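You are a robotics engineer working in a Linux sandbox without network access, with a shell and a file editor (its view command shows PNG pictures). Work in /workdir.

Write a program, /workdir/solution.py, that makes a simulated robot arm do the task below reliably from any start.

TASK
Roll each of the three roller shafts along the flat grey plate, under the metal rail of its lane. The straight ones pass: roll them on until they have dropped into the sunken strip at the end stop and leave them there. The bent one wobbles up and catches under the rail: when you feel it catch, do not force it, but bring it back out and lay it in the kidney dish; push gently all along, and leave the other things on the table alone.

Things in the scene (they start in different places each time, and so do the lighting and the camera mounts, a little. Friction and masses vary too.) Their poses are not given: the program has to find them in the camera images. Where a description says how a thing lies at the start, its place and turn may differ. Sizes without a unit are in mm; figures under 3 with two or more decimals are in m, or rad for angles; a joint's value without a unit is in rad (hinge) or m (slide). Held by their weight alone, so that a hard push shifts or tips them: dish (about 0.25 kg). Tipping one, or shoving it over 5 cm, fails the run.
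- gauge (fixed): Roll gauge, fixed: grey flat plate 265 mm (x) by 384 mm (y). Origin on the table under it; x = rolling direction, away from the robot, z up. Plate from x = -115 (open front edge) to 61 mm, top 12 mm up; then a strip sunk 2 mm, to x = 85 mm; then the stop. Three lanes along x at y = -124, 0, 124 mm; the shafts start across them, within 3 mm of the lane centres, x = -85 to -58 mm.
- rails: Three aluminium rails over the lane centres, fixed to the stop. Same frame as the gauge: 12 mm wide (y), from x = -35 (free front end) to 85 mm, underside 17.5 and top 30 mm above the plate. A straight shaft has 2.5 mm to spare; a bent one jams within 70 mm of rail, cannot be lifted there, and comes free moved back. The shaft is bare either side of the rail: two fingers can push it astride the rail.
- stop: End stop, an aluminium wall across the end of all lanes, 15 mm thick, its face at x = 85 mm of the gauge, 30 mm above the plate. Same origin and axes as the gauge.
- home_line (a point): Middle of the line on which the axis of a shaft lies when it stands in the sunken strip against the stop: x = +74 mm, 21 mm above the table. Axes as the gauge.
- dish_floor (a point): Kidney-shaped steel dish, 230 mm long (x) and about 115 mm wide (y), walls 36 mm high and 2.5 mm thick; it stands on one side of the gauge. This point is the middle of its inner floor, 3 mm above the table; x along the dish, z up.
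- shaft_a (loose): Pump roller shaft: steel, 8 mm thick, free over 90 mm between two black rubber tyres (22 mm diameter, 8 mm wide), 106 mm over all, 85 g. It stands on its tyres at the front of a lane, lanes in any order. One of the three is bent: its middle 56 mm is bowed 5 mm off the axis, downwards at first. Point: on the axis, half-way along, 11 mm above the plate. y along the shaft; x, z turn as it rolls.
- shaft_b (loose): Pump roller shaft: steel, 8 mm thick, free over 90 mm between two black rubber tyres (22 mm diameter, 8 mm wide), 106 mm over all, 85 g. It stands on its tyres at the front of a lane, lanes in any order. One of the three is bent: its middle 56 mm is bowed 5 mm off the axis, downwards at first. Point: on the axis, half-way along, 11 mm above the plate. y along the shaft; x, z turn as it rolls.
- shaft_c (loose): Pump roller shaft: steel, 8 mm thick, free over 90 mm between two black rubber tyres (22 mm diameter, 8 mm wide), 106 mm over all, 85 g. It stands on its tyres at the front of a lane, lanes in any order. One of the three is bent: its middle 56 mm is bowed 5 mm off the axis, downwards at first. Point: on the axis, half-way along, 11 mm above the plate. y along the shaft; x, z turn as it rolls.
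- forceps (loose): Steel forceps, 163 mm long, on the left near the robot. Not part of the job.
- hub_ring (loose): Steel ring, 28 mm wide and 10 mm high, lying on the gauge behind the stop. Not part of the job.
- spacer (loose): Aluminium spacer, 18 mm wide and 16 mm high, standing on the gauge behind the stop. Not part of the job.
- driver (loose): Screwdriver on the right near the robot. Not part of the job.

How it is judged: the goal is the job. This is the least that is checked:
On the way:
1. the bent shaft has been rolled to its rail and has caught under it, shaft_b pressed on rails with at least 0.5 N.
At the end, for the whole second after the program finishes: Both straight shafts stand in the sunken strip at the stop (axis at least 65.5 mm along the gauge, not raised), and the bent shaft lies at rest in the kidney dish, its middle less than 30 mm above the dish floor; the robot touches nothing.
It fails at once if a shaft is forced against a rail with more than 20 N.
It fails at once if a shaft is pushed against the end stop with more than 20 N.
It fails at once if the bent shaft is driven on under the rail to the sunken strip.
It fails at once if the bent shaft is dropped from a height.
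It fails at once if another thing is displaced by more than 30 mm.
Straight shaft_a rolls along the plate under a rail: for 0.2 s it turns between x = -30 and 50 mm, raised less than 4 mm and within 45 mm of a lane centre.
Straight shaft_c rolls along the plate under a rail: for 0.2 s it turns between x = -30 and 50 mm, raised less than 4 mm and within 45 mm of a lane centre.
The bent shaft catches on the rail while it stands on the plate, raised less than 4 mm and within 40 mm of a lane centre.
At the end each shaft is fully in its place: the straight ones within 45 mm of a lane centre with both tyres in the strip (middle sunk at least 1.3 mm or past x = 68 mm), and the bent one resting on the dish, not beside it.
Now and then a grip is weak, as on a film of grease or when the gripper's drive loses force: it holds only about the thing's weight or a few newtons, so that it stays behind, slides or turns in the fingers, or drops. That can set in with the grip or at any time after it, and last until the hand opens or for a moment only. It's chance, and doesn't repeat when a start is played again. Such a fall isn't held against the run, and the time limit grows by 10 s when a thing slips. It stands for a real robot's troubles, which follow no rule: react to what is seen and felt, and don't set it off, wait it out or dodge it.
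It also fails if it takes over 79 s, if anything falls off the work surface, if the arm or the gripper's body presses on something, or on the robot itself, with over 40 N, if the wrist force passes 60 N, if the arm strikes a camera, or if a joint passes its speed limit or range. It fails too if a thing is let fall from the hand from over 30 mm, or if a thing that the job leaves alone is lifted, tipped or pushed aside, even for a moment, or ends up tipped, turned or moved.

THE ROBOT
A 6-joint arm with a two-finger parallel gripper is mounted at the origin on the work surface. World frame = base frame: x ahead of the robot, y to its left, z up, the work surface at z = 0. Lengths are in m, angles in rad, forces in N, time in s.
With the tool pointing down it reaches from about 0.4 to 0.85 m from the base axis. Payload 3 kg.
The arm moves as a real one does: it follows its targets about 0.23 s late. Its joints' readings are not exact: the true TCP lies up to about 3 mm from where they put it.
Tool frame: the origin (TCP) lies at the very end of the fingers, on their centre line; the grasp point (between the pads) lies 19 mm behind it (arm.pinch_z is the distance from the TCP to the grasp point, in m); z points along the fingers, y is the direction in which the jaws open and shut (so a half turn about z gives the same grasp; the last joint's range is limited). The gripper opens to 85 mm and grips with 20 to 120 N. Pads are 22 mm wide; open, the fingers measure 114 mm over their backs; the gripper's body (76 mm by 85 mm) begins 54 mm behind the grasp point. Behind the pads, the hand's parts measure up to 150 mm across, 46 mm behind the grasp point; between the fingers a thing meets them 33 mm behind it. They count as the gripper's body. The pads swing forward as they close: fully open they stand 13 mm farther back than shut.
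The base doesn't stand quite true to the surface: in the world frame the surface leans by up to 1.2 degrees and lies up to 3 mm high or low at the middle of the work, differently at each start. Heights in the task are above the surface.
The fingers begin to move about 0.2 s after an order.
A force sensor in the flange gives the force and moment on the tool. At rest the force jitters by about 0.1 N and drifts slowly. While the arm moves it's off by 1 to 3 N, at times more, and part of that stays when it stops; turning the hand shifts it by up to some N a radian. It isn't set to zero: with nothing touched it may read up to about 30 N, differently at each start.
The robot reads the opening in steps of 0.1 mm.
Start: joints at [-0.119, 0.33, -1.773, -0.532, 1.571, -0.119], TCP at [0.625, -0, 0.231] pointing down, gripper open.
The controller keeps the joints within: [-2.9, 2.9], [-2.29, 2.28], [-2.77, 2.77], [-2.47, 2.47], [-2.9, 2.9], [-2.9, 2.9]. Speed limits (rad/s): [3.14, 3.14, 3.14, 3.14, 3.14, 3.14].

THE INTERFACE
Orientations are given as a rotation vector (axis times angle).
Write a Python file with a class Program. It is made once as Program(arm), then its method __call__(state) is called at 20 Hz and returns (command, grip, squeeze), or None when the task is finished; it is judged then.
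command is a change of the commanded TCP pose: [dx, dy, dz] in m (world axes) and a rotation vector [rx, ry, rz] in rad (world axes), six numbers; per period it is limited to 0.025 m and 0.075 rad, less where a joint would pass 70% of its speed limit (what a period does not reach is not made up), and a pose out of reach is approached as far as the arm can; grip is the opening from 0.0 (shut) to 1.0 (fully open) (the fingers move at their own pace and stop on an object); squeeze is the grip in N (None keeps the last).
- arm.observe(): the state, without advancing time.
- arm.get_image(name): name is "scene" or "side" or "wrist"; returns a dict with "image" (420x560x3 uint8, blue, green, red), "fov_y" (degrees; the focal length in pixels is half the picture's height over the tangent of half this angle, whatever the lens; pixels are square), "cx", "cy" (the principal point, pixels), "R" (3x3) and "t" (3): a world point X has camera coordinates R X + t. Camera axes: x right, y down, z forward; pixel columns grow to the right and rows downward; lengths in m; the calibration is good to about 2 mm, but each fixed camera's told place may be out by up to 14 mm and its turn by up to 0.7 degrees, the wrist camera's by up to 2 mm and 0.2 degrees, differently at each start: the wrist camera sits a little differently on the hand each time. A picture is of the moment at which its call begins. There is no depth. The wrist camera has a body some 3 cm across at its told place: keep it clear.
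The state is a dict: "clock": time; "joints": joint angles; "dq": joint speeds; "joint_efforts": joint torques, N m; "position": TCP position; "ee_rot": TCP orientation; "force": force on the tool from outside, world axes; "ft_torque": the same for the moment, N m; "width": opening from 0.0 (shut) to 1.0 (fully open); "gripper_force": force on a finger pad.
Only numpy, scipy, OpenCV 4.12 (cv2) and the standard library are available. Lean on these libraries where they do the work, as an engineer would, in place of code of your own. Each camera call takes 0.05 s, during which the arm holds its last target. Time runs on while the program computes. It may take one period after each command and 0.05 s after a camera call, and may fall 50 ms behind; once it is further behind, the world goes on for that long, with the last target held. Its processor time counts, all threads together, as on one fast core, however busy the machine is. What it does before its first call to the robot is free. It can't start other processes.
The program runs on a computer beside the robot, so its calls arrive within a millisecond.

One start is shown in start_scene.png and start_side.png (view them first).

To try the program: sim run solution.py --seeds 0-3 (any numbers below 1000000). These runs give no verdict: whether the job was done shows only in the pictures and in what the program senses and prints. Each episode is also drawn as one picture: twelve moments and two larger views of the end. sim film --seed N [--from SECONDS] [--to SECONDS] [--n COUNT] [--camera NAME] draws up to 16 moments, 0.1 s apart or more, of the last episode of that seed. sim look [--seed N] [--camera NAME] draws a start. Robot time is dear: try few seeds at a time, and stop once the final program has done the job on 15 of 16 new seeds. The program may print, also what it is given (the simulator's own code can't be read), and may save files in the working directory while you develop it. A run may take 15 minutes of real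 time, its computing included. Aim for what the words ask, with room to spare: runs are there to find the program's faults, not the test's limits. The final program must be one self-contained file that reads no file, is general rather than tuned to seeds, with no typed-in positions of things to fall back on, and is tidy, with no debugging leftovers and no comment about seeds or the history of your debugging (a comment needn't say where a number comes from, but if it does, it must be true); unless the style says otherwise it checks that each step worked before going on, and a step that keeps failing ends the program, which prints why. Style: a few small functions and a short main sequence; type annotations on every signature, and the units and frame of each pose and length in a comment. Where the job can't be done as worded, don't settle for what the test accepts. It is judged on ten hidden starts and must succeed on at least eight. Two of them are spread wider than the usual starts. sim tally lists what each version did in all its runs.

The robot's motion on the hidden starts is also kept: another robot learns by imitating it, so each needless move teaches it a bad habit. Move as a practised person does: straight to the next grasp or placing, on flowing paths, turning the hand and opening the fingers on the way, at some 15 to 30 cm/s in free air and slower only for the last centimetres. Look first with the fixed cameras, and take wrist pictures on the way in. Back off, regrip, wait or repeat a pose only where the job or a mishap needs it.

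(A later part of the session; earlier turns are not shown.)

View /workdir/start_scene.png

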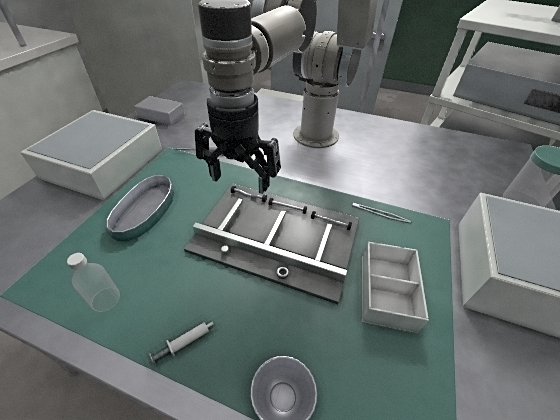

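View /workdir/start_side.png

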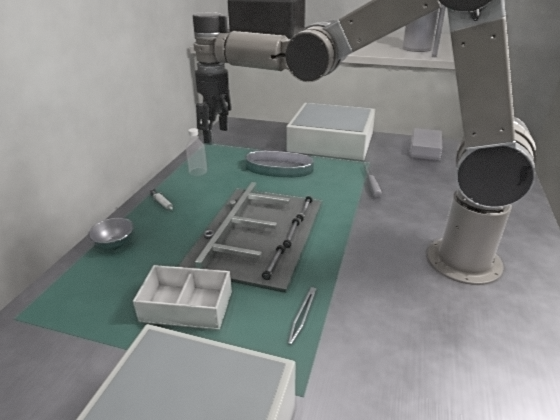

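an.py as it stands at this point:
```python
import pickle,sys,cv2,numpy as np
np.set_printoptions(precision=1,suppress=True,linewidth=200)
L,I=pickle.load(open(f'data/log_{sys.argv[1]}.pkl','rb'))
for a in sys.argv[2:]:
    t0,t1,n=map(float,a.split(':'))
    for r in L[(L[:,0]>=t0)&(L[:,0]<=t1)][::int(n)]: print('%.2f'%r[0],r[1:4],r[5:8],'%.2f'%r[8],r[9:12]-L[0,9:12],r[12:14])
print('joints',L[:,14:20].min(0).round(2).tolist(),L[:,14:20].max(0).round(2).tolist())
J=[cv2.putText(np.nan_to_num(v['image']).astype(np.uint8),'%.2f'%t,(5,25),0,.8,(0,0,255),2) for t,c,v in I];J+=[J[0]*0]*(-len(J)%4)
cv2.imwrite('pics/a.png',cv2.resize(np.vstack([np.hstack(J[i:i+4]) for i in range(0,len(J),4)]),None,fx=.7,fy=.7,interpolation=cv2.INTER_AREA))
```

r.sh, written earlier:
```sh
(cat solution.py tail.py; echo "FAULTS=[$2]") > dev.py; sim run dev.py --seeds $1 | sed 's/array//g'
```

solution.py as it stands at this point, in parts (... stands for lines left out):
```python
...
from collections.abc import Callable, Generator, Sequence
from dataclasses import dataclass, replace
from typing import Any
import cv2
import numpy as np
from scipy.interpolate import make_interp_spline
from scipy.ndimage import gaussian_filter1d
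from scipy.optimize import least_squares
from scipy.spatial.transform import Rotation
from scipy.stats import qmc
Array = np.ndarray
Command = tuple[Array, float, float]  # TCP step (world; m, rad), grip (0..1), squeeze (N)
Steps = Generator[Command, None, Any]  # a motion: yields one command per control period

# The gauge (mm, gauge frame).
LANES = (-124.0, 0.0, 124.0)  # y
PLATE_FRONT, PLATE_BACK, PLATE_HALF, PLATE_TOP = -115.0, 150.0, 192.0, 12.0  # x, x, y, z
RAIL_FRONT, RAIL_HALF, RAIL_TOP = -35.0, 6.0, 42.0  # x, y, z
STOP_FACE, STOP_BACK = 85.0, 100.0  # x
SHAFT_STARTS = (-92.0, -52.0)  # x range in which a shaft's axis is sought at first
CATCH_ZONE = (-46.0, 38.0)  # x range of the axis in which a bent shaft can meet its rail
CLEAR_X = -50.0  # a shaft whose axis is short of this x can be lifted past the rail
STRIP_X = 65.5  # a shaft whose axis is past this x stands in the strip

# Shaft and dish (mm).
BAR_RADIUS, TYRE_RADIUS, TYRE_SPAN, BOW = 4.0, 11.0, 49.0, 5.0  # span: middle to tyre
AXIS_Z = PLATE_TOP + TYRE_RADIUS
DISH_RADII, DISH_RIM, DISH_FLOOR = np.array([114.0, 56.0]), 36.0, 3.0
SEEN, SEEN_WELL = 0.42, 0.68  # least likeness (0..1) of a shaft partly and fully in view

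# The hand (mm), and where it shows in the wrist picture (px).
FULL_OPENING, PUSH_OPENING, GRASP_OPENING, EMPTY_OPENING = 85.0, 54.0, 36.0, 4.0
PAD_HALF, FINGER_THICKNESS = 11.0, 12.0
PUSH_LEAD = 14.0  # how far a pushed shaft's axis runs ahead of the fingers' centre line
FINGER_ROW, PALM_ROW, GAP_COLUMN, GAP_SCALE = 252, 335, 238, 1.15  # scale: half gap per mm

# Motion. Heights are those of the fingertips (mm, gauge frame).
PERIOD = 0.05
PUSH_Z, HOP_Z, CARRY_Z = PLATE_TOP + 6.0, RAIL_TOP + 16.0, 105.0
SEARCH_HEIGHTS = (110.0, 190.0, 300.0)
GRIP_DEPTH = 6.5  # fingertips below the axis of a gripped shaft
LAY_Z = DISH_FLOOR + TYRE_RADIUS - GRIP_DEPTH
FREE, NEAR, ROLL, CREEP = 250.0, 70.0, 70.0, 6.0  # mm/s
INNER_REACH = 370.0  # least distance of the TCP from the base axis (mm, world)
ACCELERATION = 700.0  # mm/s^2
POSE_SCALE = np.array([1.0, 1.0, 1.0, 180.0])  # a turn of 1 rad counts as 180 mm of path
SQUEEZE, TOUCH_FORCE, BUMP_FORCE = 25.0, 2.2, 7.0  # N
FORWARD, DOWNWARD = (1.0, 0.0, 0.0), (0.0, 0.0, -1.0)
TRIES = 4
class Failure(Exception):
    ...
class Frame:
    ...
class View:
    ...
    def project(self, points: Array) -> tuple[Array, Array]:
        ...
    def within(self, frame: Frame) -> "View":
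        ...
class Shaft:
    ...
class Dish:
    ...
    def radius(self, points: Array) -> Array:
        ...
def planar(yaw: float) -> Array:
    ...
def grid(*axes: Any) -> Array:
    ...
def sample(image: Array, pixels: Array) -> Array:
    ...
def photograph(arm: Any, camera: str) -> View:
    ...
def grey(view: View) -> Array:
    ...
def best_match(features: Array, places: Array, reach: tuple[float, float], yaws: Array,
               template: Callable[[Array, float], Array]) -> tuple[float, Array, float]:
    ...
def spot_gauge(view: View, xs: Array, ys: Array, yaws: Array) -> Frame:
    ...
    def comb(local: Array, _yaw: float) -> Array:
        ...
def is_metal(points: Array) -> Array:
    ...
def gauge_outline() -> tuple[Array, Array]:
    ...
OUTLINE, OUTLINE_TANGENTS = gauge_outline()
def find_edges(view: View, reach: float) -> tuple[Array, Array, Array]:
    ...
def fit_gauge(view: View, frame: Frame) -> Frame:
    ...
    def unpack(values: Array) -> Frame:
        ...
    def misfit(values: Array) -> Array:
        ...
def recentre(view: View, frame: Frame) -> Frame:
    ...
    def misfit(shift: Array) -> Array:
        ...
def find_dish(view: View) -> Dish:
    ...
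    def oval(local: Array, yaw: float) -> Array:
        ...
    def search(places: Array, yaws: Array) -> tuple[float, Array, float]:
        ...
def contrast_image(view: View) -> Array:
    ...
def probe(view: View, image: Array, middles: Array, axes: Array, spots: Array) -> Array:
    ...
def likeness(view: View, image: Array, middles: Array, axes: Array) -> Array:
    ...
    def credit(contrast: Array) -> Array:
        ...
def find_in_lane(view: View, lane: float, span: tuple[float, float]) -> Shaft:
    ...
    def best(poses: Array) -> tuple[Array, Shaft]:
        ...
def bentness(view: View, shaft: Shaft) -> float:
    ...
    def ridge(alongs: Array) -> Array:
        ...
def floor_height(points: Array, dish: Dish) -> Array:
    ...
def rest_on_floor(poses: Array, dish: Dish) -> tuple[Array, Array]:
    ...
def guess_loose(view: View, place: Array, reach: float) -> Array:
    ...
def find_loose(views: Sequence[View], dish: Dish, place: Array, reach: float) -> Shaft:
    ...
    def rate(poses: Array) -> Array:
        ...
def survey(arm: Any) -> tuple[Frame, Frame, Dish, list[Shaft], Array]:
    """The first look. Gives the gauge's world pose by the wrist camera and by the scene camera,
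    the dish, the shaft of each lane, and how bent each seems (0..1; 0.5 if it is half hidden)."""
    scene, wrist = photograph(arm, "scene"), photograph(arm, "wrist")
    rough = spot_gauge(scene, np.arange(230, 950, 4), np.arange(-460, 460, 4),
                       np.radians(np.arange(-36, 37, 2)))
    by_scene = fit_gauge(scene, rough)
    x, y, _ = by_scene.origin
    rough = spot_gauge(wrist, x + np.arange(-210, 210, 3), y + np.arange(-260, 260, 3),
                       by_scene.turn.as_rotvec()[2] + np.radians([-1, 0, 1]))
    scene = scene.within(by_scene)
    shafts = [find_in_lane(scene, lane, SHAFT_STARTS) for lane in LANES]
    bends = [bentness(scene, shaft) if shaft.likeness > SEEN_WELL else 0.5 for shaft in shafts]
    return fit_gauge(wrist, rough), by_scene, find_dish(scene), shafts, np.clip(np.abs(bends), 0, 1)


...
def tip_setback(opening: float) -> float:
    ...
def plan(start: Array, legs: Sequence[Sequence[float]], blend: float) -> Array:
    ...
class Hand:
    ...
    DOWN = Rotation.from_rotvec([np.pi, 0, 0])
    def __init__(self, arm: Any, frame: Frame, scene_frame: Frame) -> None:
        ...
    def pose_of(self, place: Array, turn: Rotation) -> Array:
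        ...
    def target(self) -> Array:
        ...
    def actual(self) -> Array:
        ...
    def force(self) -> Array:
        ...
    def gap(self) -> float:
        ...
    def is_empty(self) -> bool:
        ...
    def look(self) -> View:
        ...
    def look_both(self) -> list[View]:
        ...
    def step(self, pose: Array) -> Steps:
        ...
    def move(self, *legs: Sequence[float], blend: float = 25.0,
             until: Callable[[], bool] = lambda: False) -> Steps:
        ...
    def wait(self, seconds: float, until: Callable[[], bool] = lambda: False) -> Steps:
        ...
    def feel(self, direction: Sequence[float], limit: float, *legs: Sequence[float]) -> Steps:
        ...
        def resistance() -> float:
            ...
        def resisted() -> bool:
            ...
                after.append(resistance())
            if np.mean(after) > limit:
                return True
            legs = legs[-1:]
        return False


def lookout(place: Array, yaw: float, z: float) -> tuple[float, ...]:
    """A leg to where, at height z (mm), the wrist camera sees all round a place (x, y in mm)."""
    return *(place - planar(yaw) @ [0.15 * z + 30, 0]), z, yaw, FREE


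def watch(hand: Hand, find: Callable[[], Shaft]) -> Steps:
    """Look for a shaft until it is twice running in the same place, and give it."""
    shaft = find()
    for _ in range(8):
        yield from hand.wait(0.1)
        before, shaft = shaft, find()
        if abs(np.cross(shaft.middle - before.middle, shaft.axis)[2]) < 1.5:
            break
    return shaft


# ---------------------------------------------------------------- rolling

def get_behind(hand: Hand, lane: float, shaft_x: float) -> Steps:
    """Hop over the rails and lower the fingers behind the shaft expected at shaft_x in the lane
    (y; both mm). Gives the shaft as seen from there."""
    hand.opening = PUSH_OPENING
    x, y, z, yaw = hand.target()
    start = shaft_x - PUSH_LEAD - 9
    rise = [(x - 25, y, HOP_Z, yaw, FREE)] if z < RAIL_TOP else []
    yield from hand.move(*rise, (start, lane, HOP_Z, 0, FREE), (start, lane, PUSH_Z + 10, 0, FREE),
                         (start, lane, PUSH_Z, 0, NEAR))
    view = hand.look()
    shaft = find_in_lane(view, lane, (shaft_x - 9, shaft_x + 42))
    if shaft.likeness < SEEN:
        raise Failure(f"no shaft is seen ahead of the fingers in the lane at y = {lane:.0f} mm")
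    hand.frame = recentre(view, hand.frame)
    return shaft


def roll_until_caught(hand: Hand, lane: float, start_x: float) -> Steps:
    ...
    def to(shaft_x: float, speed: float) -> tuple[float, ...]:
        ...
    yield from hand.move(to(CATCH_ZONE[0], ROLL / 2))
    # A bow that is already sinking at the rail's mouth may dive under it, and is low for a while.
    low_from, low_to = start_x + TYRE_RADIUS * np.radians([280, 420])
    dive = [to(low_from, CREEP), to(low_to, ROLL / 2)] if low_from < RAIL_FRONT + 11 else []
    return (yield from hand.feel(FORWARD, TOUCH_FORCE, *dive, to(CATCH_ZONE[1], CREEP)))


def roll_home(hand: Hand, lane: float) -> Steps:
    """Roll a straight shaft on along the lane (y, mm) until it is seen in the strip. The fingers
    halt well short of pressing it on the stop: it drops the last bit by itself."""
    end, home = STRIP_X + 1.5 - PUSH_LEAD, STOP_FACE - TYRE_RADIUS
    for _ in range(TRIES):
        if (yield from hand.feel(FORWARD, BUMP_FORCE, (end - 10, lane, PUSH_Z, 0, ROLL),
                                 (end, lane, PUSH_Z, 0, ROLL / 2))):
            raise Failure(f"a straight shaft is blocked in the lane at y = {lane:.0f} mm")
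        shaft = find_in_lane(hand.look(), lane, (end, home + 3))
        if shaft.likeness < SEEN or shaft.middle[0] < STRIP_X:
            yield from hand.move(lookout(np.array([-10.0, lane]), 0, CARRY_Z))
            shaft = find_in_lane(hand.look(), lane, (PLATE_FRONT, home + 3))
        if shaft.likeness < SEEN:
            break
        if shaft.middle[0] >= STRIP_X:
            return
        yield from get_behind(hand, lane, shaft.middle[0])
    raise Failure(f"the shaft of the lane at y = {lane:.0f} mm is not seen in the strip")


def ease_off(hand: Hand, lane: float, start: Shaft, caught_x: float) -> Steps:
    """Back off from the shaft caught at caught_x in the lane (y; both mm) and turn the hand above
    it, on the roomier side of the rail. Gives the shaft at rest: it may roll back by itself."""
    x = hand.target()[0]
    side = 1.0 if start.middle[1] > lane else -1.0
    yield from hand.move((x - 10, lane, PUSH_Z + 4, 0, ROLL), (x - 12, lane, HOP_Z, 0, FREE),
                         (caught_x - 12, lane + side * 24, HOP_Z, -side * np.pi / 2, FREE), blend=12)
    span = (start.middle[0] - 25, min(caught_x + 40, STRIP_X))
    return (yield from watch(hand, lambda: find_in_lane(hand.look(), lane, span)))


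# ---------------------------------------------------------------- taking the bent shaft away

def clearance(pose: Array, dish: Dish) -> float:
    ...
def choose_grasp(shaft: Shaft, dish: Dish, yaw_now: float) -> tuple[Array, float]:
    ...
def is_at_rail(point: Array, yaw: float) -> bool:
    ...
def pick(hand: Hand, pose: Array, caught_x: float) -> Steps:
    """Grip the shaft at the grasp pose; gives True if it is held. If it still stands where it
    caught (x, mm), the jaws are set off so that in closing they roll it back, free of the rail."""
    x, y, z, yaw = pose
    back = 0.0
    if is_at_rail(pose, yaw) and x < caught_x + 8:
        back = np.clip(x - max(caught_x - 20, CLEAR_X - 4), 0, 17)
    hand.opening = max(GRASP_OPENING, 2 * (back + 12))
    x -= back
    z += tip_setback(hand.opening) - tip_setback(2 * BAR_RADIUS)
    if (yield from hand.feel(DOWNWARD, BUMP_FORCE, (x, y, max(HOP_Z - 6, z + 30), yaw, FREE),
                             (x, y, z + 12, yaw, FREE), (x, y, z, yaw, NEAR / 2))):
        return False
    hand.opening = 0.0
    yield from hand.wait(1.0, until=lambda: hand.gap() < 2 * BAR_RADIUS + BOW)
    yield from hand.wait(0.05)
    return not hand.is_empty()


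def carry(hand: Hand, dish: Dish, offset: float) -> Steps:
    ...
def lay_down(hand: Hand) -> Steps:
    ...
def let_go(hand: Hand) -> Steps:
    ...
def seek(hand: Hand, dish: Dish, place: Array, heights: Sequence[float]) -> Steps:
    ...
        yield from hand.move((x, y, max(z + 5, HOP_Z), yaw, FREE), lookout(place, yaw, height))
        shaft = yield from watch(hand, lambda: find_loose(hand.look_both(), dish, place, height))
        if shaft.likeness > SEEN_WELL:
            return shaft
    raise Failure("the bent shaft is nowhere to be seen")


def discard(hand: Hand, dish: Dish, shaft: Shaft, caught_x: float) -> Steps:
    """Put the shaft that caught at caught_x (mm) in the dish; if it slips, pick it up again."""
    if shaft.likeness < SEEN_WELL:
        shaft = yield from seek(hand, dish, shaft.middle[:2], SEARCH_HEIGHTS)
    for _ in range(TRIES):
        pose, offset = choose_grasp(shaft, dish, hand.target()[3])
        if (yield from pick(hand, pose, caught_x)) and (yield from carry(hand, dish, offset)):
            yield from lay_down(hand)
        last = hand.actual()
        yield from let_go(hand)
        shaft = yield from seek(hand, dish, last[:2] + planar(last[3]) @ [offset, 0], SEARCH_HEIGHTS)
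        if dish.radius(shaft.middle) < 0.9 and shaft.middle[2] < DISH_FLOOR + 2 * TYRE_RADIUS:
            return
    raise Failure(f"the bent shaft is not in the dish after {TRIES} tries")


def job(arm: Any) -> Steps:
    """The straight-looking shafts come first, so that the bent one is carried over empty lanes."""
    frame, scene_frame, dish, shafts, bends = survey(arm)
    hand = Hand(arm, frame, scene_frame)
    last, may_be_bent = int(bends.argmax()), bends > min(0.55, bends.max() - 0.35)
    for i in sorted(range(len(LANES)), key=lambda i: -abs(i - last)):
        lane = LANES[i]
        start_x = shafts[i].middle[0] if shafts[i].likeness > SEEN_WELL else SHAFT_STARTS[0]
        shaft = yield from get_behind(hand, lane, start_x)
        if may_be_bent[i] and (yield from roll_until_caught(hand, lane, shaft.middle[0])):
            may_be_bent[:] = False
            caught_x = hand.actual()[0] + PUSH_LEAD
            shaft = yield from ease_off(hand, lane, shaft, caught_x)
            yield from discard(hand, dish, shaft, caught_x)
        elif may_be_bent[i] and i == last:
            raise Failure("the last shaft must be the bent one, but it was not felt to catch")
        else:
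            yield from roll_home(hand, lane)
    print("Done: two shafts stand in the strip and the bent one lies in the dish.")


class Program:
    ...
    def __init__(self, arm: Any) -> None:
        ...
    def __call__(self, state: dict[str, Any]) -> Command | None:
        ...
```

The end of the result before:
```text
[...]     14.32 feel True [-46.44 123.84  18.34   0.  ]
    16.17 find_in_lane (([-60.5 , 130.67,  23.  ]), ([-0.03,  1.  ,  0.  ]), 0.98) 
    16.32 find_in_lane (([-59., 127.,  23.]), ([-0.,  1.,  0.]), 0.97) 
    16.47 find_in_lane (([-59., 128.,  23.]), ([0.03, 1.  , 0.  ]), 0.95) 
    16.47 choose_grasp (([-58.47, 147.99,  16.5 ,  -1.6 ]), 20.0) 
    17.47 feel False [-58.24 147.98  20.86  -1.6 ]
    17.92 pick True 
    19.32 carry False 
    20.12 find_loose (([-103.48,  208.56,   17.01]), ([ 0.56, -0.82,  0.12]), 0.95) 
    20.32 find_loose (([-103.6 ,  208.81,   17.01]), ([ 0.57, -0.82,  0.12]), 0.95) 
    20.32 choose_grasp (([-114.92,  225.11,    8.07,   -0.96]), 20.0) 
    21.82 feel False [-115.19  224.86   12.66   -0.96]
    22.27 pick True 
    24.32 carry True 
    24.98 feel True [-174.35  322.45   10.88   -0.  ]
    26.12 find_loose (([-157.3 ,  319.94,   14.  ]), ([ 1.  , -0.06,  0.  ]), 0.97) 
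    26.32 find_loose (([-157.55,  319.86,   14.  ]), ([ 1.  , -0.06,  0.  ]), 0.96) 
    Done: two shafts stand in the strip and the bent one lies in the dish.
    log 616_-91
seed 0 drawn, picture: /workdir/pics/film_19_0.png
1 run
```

```bash
cd /workdir; python3 an.py 616_-91 8.3:8.7:2; cp pics/a.png pics/b.png; python3 an.py 529_-23 21.5:23.3:2 26.5:27.1:2 32.3:34.4:3 42.2:43.2:2; python3 -c "
import cv2;a=cv2.imread('pics/a.png');print(a.shape);cv2.imwrite('pics/a.png',a[294:294*8])"
```

View /workdir/pics/a.png

View /workdir/pics/b.png

```text
8.32 [50.4  0.  18. ] [39.1  0.  18.5] -0.00 [-0.1  0.1  0.4] [54.   0.1]
8.42 [53.  0. 18.] [43.9  0.  18.5] -0.00 [-0.7  0.1  0.2] [54.   0.2]
8.52 [53. -0. 18.] [47.9  0.  18.5] -0.00 [-0.3  0.1 -0.1] [54.   0.2]
8.62 [52.4 -0.  18.5] [50.7  0.  18.6] -0.00 [ 0.1 -0.9 -0.5] [54.  0.]
joints [-0.51, 0.33, -2.24, -1.35, 1.57, -0.39] [0.35, 0.89, -1.65, -0.53, 1.58, 1.7]
21.54 [ -7.  -97.3  16.7] [ -6.6 -97.1  17.6] -1.57 [ 0.8 -4.   0.7] [52.2  0. ]
21.64 [ -7.  -97.3  16.7] [ -6.7 -97.4  17.5] -1.57 [ 1.4 -3.9  0.8] [37.4  0. ]
21.74 [ -7.  -97.3  16.7] [ -6.7 -97.4  17.4] -1.57 [ 1.4 -4.   1.1] [22.4  0. ]
21.84 [ -7.  -97.3  16.7] [ -6.8 -97.4  17.3] -1.57 [ 1.  -3.5  0.8] [ 7.6 10. ]
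21.94 [ -7.6 -97.3  19.1] [ -6.7 -97.4  17.4] -1.57 [ 1.3 -3.6  2.5] [ 6.4 27.6]
22.04 [-13.9 -97.3  19.2] [ -6.7 -97.4  17.4] -1.57 [ 0.9 -3.6  2.1] [ 6.4 27.6]
22.14 [-20.9 -97.3  19.2] [ -7.7 -97.1  16.9] -1.57 [ 5.4 -8.  15.8] [ 6.4 28.9]
22.24 [-27.8 -97.3  19.2] [-11.2 -96.1  16.9] -1.57 [ 6.4 -8.2 13.4] [ 6.4 28.6]
22.34 [-34.8 -97.3  19.2] [-16.4 -94.2  16.9] -1.57 [ 5.6 -8.  11.7] [ 6.4 28.5]
22.44 [-41.7 -97.3  19.2] [-22.6 -93.2  16.9] -1.57 [ 6.7 -5.  10.2] [ 6.4 28.4]
22.54 [-48.6 -97.3  19.5] [-29.3 -92.9  16.8] -1.57 [ 6.  -3.9  9.9] [ 6.4 28.4]
22.64 [-55.7 -97.3  24.4] [-36.3 -92.8  16.8] -1.57 [ 6.7 -3.5  8.1] [ 6.4 28.3]
22.74 [-58.  -97.3  38.1] [-43.7 -92.7  16.9] -1.57 [ 4.  -4.1  2.3] [ 6.4 27.6]
22.84 [-58.  -97.3  58.6] [-50.8 -93.2  20.7] -1.57 [ 0.8 -2.7 -2.8] [ 6.4 27.3]
22.94 [-57.5 -98.7  82.8] [-52.8 -94.8  32.8] -1.57 [ 0.4 -3.8 -2.1] [ 6.4 27.4]
23.04 [ -54.9 -105.5   98.9] [-54.5 -95.3  48.2] -1.57 [ 2.  -4.2 -1.1] [ 6.4 27.3]
23.14 [ -50.  -118.   104.9] [-57.4 -95.6  65.3] -1.56 [-0.4 -3.4 -2.6] [ 6.4 27.3]
23.24 [ -44.6 -132.   105. ] [-57.1 -99.4  81. ] -1.52 [ 0.7 -3.6 -1.1] [ 6.4 27.4]
26.54 [  22.5 -306.     2.2] [  22.7 -306.2    4.9] 0.05 [-0.8  0.1  0.8] [12.  0.]
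26.64 [  22.5 -306.     1.7] [  22.7 -306.3    4.1] 0.05 [-0.3  0.6  0.6] [12.  0.]
26.74 [  22.5 -306.     1.5] [  22.7 -306.2    3.4] 0.05 [0.  0.  0.9] [12.  0.]
26.84 [  22.5 -306.     4.3] [  22.7 -306.3    2.8] 0.05 [-2.5  1.2  5. ] [12.   2.2]
26.94 [  22.5 -306.     5.4] [  22.9 -306.4    3.9] 0.05 [-1.9  0.8  4.1] [12.   1.6]
27.04 [  22.5 -306.     5.4] [  22.9 -306.4    3.9] 0.05 [-1.9  0.6  4.3] [12.   1.6]
32.34 [ -21.8 -218.1   14.7] [ -21.5 -218.5   15.8] -0.52 [ 0.3 -1.1  0.7] [30.1  0. ]
32.49 [ -21.8 -218.1   14.7] [ -21.5 -218.2   15.4] -0.52 [1.6 1.6 2.1] [ 8.  11.5]
32.64 [ -21.8 -218.1   22.4] [ -21.4 -218.2   15.5] -0.52 [ 0.6 -0.7  0.2] [ 6.4 27. ]
32.79 [ -21.8 -218.1   45.5] [ -21.5 -218.1   16.3] -0.52 [ 1.4 -0.1 -1. ] [7.9 1.8]
32.94 [ -21.2 -219.4   81. ] [ -21.8 -218.1   28.8] -0.52 [ 0.7 -1.3 -1.4] [7.9 0. ]
33.09 [ -15.  -232.3  102.7] [ -23.  -217.6   52.8] -0.52 [ 1.3 -0.5  0.1] [7.9 0. ]
33.24 [  -4.1 -255.   105. ] [ -20.2 -219.7   78.4] -0.48 [ 0.5 -0.5  1.5] [7.9 0. ]
33.39 [   6.9 -277.9  105. ] [ -11.8 -232.5   93.5] -0.38 [ 0.4  0.1 -1.5] [7.9 0. ]
33.54 [  16.8 -298.5   98.2] [  -0.4 -253.3  103.3] -0.25 [0.6 0.4 0.1] [7.9 0. ]
33.69 [  20.5 -306.1   69.4] [  10.2 -274.6  103. ] -0.11 [-0.2 -0.5  1.8] [7.9 0. ]
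33.84 [  20.5 -306.2   40.5] [  16.1 -289.    86.9] -0.01 [0.8 0.2 1.7] [7.9 0. ]
33.99 [  20.5 -306.2   26.3] [  19.3 -295.6   61.4] 0.04 [-1.   0.7  1. ] [7.9 0. ]
34.14 [  20.5 -306.2   15.9] [  20.  -297.3   39.5] 0.05 [-0.4  0.4 -0.2] [7.9 0. ]
34.29 [  20.5 -306.2   12.3] [  20.9 -300.6   25.9] 0.05 [-0.4  0.3  0.1] [7.9 0. ]
42.24 [  22.5 -306.    34.2] [  19.5 -292.    78.5] 0.02 [-0.4  0.1 -0.3] [ 6.4 26.3]
42.34 [  22.5 -306.    26.3] [  21.2 -295.5   61.1] 0.04 [-0.3 -0.7  0. ] [ 6.4 26.3]
42.44 [  22.5 -306.    19.4] [  21.7 -296.9   45.5] 0.05 [-1.  -0.5 -0.6] [ 6.4 26.3]
42.54 [  22.5 -306.    13.4] [  22.2 -298.    34.1] 0.05 [-0.8  0.2 -1.7] [ 6.4 26.3]
42.64 [  22.5 -306.    12.3] [  22.8 -300.6   25.8] 0.05 [-0.6 -1.  -0.3] [ 6.4 26.3]
42.74 [  22.5 -306.    11.8] [  22.8 -302.7   19.3] 0.05 [-0.5  1.7  1.1] [ 6.4 26.5]
42.84 [  22.5 -306.    19.1] [  23.3 -304.5   16.3] 0.05 [1.2 0.5 4.3] [ 6.4 26.9]
42.94 [  22.5 -306.    20.2] [  23.  -305.1   16.4] 0.05 [0.5 0.8 4.4] [ 6.4 26.9]
43.04 [  22.5 -306.    20.2] [  22.8 -305.4   16.4] 0.05 [0.7 0.9 4.8] [ 6.4 26.9]
43.14 [  22.5 -306.    20.2] [  22.5 -305.5   16.9] 0.05 [-0.3  0.2  0.5] [12.3  0. ]
joints [-0.71, 0.3, -2.56, -1.6, 1.56, -0.73] [0.05, 0.83, -1.77, -0.52, 1.57, 1.23]
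(2940, 1568, 3)
```

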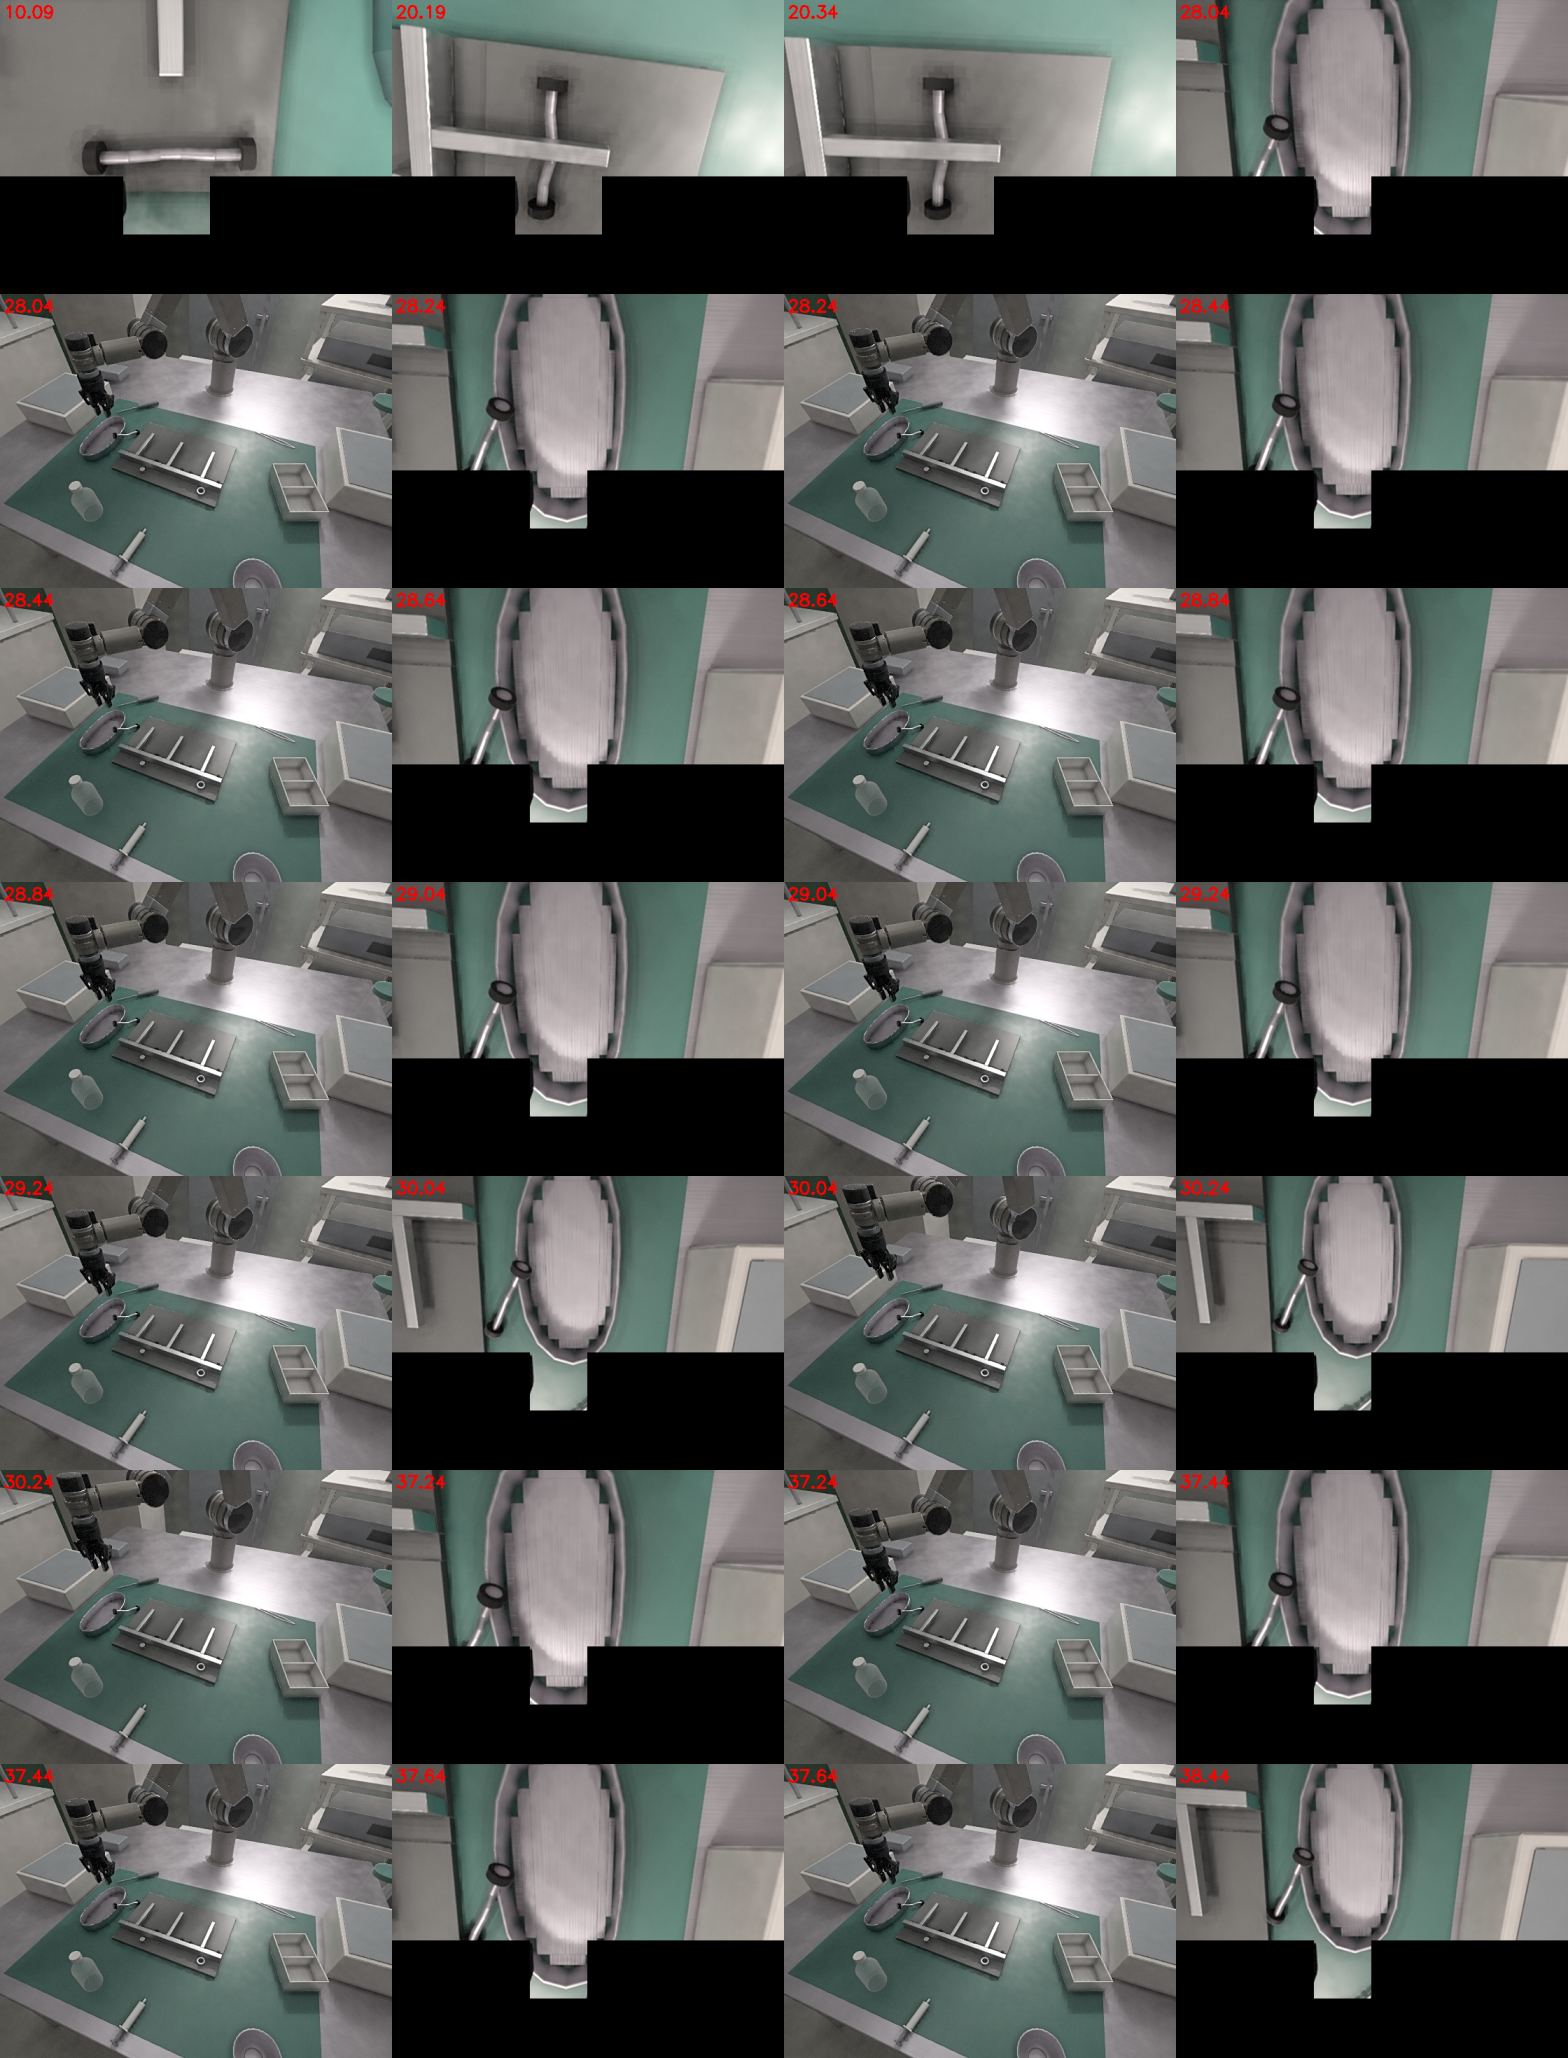

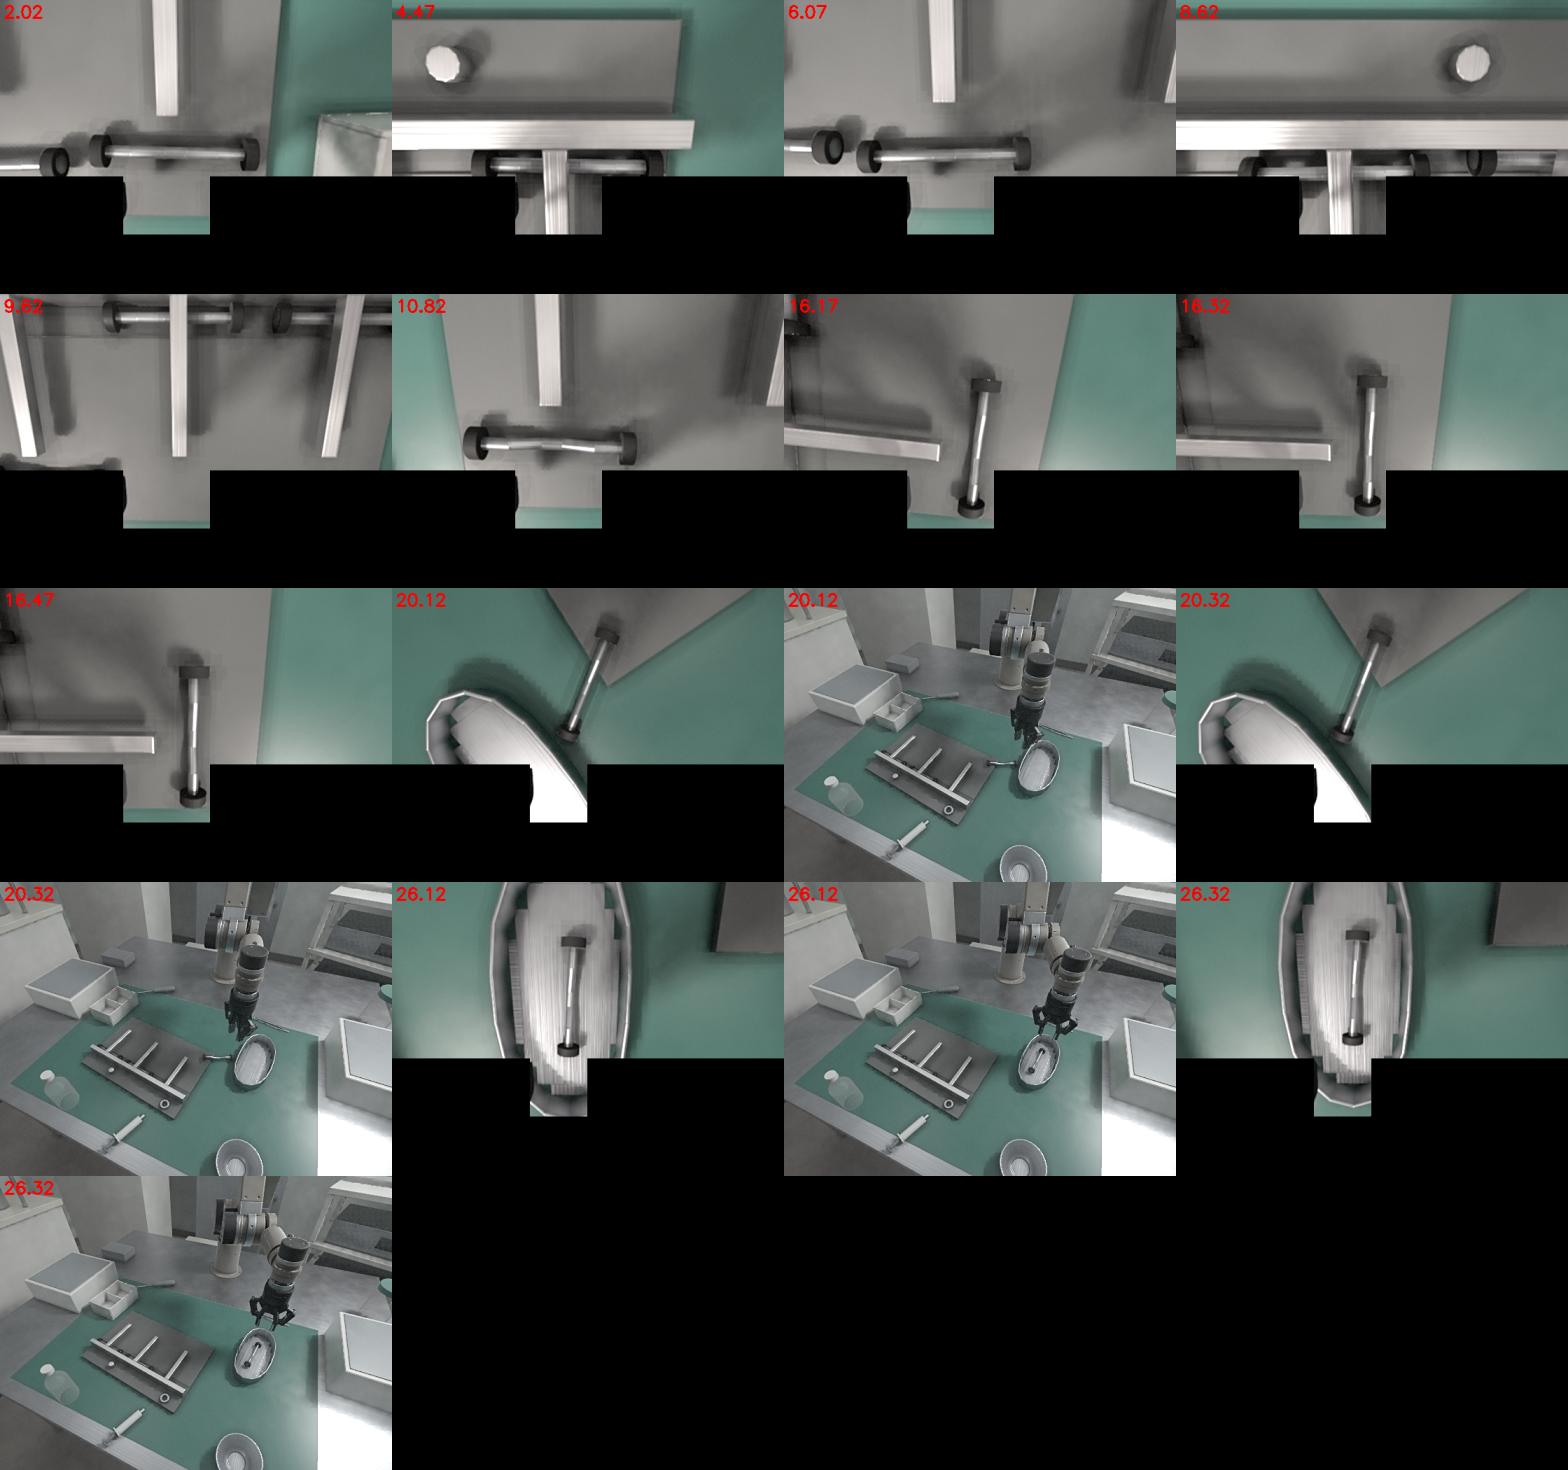

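```bash
cd /workdir; python3 - <<'E'
s=open('solution.py').read()
def between(a,b,new):
    global s
    i=s.index(a);j=s.index(b,i);s=s[:i]+new+s[j:]
def rep(a,b):
    global s
    assert a in s,a
    s=s.replace(a,b)
between('def get_behind','    view = hand.look()\n    shaft = find_in_lane(view, lane, (shaft_x','''def get_behind(hand: Hand, lane: float, shaft_x: float, unchecked: set[float]) -> Steps:
    """Hop over the rails and lower the fingers behind the shaft expected at shaft_x in the lane
    (y; both mm). Gives the shaft as seen from there. The lane that the hand rises from is struck
    off the unchecked ones if a picture on the way up shows its shaft in the strip."""
    def glance() -> bool:
        if left and hand.actual()[0] < x - 10:
            rolled = left.pop()
            if is_home(find_in_lane(hand.look(), rolled, (x, LANE_SPAN[1]))):
                unchecked.remove(rolled)
        return False

    hand.opening = PUSH_OPENING
    x, y, z, yaw = hand.target()
    left = [other for other in unchecked if abs(other - y) < RAIL_HALF]
    start = shaft_x - PUSH_LEAD - 9
    rise = [(x - 25, y, HOP_Z, yaw, FREE)] if z < RAIL_TOP else []
    yield from hand.move(*rise, (start, lane, HOP_Z, 0, FREE), (start, lane, PUSH_Z + 10, 0, FREE),
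                         (start, lane, PUSH_Z, 0, NEAR), until=glance)
''')
between('def roll_home','def ease_off','''def roll_home(hand: Hand, lane: float) -> Steps:
    """Roll a straight shaft along the lane (y, mm) over the edge of the strip. The fingers halt
    well short of pressing it on the stop: it drops the last bit by itself."""
    end = STRIP_X + 2.5 - PUSH_LEAD
    if (yield from hand.feel(FORWARD, BUMP_FORCE, (end - 10, lane, PUSH_Z, 0, ROLL),
                             (end, lane, PUSH_Z, 0, ROLL / 2))):
        raise Failure(f"a straight shaft is blocked in the lane at y = {lane:.0f} mm")


def is_home(shaft: Shaft) -> bool:
    return shaft.likeness > SEEN and shaft.middle[0] > STRIP_X


def make_sure_home(hand: Hand, lane: float) -> Steps:
    """Look along the whole lane (y, mm) and roll its shaft again if it is short of the strip."""
    for _ in range(TRIES):
        yield from look_from_above(hand, np.array([0.0, lane]), 0.0, CARRY_Z)
        shaft = yield from watch(hand, lambda: find_in_lane(hand.look(), lane, LANE_SPAN))
        if is_home(shaft):
            return
        if shaft.likeness < SEEN_WELL:
            break
        yield from get_behind(hand, lane, shaft.middle[0], set())
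        yield from roll_home(hand, lane)
    raise Failure(f"the shaft of the lane at y = {lane:.0f} mm is not seen in the strip")


''')
between('def lookout','def watch','''def look_from_above(hand: Hand, place: Array, yaw: float, height: float) -> Steps:
    """Rise to where, at that height (mm), the wrist camera sees all round a place (x, y in mm)."""
    x, y, z, yaw_now = hand.target()
    post = place - planar(yaw) @ [0.15 * height + 30, 0]
    yield from hand.move((x, y, max(z + 5, HOP_Z), yaw_now, FREE), (*post, height, yaw, FREE))


''')
rep('''        if abs(np.cross(shaft.middle - before.middle, shaft.axis)[2]) < 1.5:
''','''        rolled = np.cross(shaft.middle - before.middle, shaft.axis)[2]
        if abs(rolled) < 1.8 or max(before.likeness, shaft.likeness) < SEEN_WELL:
''')
between('def seek','def discard','''def seek(hand: Hand, dish: Dish, place: Array, source: Array) -> Steps:
    """Look for the bent shaft around the place where it left the hand, then from higher up and
    back towards the source it came from (both x, y in mm). Gives the shaft at rest."""
    for height, share in ((CARRY_Z, 0.0), (190.0, 0.1), (300.0, 0.5)):
        centre = place + share * (source - place)
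        yield from look_from_above(hand, centre, hand.target()[3], height)
        shaft = yield from watch(hand, lambda: find_loose(hand.look_both(), dish, centre, height + 40))
        if shaft.likeness > SEEN_SURELY:
            return shaft
    raise Failure("the bent shaft is nowhere to be seen")


''')
rep("seek(hand, dish, shaft.middle[:2], SEARCH_HEIGHTS)","seek(hand, dish, hand.target()[:2], shaft.middle[:2])")
rep("[offset, 0], SEARCH_HEIGHTS)","[offset, 0], pose[:2])")
rep("SEARCH_HEIGHTS = (110.0, 190.0, 300.0)\n","")
between("SEEN, SEEN_WELL =","\n\n# The hand","""
# Least likeness (0..1) of a shaft sought where it must be, in its lane, and anywhere.
SEEN, SEEN_WELL, SEEN_SURELY = 0.48, 0.62, 0.8""")
rep("if shaft.likeness > SEEN_WELL else 0.5","if shaft.likeness > 0.7 else 0.5".replace("0.7","SEEN_WELL"))
rep("shafts[i].likeness > SEEN_WELL","shafts[i].likeness > SEEN_SURELY")
rep("CATCH_ZONE =","LANE_SPAN = (PLATE_FRONT, 77.0)  # x range in which it is sought later\nCATCH_ZONE =")
rep("z + 2.5","z + 4")
rep('''    if (yield from hand.feel(DOWNWARD, BUMP_FORCE, (x, y, max(HOP_Z - 6, z + 30), yaw, FREE),''','''    above = min(hand.target()[2] - 6, z + 60)
    if (yield from hand.feel(DOWNWARD, BUMP_FORCE, (x, y, above, yaw, FREE),''')
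open('solution.py','w').write(s)
E
sh r.sh 1 "(0.7,9,7.75)"; sh r.sh 2 "(1.0,1.25,7.8)"; sh r.sh 8
```

```text
seed 1: stopped at 0.22 s: the program stopped with an error, or used up its computing time (0.22 s, 0.12 s of it while the program computed)
  peaks (forces smoothed over 0.04 s; joint_speed as a share of its limit): {'wrist_N': 0.01, 'joint_speed': 0.0}
  printed:
    Traceback (most recent call last):
      File "/workdir/dev.py", line 831, in __call__
        _T[0]=st['clock'];r=super().__call__(st)
                            ~~~~~~~~~~~~~~~~^^^^
      File "/workdir/dev.py", line 786, in __call__
        return next(self.steps, None)
      File "/workdir/dev.py", line 764, in job
        shaft = yield from get_behind(hand, lane, start_x)
                           ~~~~~~~~~~^^^^^^^^^^^^^^^^^^^^^
    TypeError: get_behind() missing 1 required positional argument: 'unchecked'
    0.00 fit_gauge (([582.26, -50.27, -12.22]), ([ 0.24,  1.65, 12.08])) 
    0.00 bentness 0.95 
    0.00 bentness 0.1 
    0.00 bentness 0.0 
    0.00 fit_gauge (([574.09, -50.22,  -2.15]), ([-0.23,  2.26, 11.73])) 
    0.00 find_dish Dish(middle=([-72.5, 315. ]), yaw=-0.20943951023931956) 
1 run
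seed 2: stopped at 0.21 s: the program stopped with an error, or used up its computing time (0.21 s, 0.11 s of it while the program computed)
  peaks (forces smoothed over 0.04 s; joint_speed as a share of its limit): {'wrist_N': 0.02, 'joint_speed': 0.0}
  printed:
    Traceback (most recent call last):
      File "/workdir/dev.py", line 831, in __call__
        _T[0]=st['clock'];r=super().__call__(st)
                            ~~~~~~~~~~~~~~~~^^^^
      File "/workdir/dev.py", line 786, in __call__
        return next(self.steps, None)
      File "/workdir/dev.py", line 764, in job
        shaft = yield from get_behind(hand, lane, start_x)
                           ~~~~~~~~~~^^^^^^^^^^^^^^^^^^^^^
    TypeError: get_behind() missing 1 required positional argument: 'unchecked'
    0.00 fit_gauge (([537.36, -79.02, -11.31]), ([  3.04,  -1.34, -10.89])) 
    0.00 bentness 0.7 
    0.00 bentness 0.0 
    0.00 bentness 0.0 
    0.00 fit_gauge (([536.29, -91.72,  -1.86]), ([  0.68,   0.36, -10.79])) 
    0.00 find_dish Dish(middle=([  15. , -287.5]), yaw=0.10471975511965978) 
1 run
seed 8: stopped at 0.20 s: the program stopped with an error, or used up its computing time (0.2 s, 0.1 s of it while the program computed)
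  peaks (forces smoothed over 0.04 s; joint_speed as a share of its limit): {'wrist_N': 0.01, 'joint_speed': 0.0}
  printed:
    Traceback (most recent call last):
      File "/workdir/dev.py", line 831, in __call__
        _T[0]=st['clock'];r=super().__call__(st)
                            ~~~~~~~~~~~~~~~~^^^^
      File "/workdir/dev.py", line 786, in __call__
        return next(self.steps, None)
      File "/workdir/dev.py", line 764, in job
        shaft = yield from get_behind(hand, lane, start_x)
                           ~~~~~~~~~~^^^^^^^^^^^^^^^^^^^^^
    TypeError: get_behind() missing 1 required positional argument: 'unchecked'
    0.00 fit_gauge (([547.47,  12.9 ,  -5.7 ]), ([-0.69, -0.44,  7.21])) 
    0.00 bentness 1.1 
    0.00 bentness 0.1 
    0.00 bentness -0.1 
    0.00 fit_gauge (([532.36,  13.93,  -0.93]), ([-0.15,  1.28,  7.19])) 
    0.00 find_dish Dish(middle=([-145. , -302.5]), yaw=0.0) 
1 run
```

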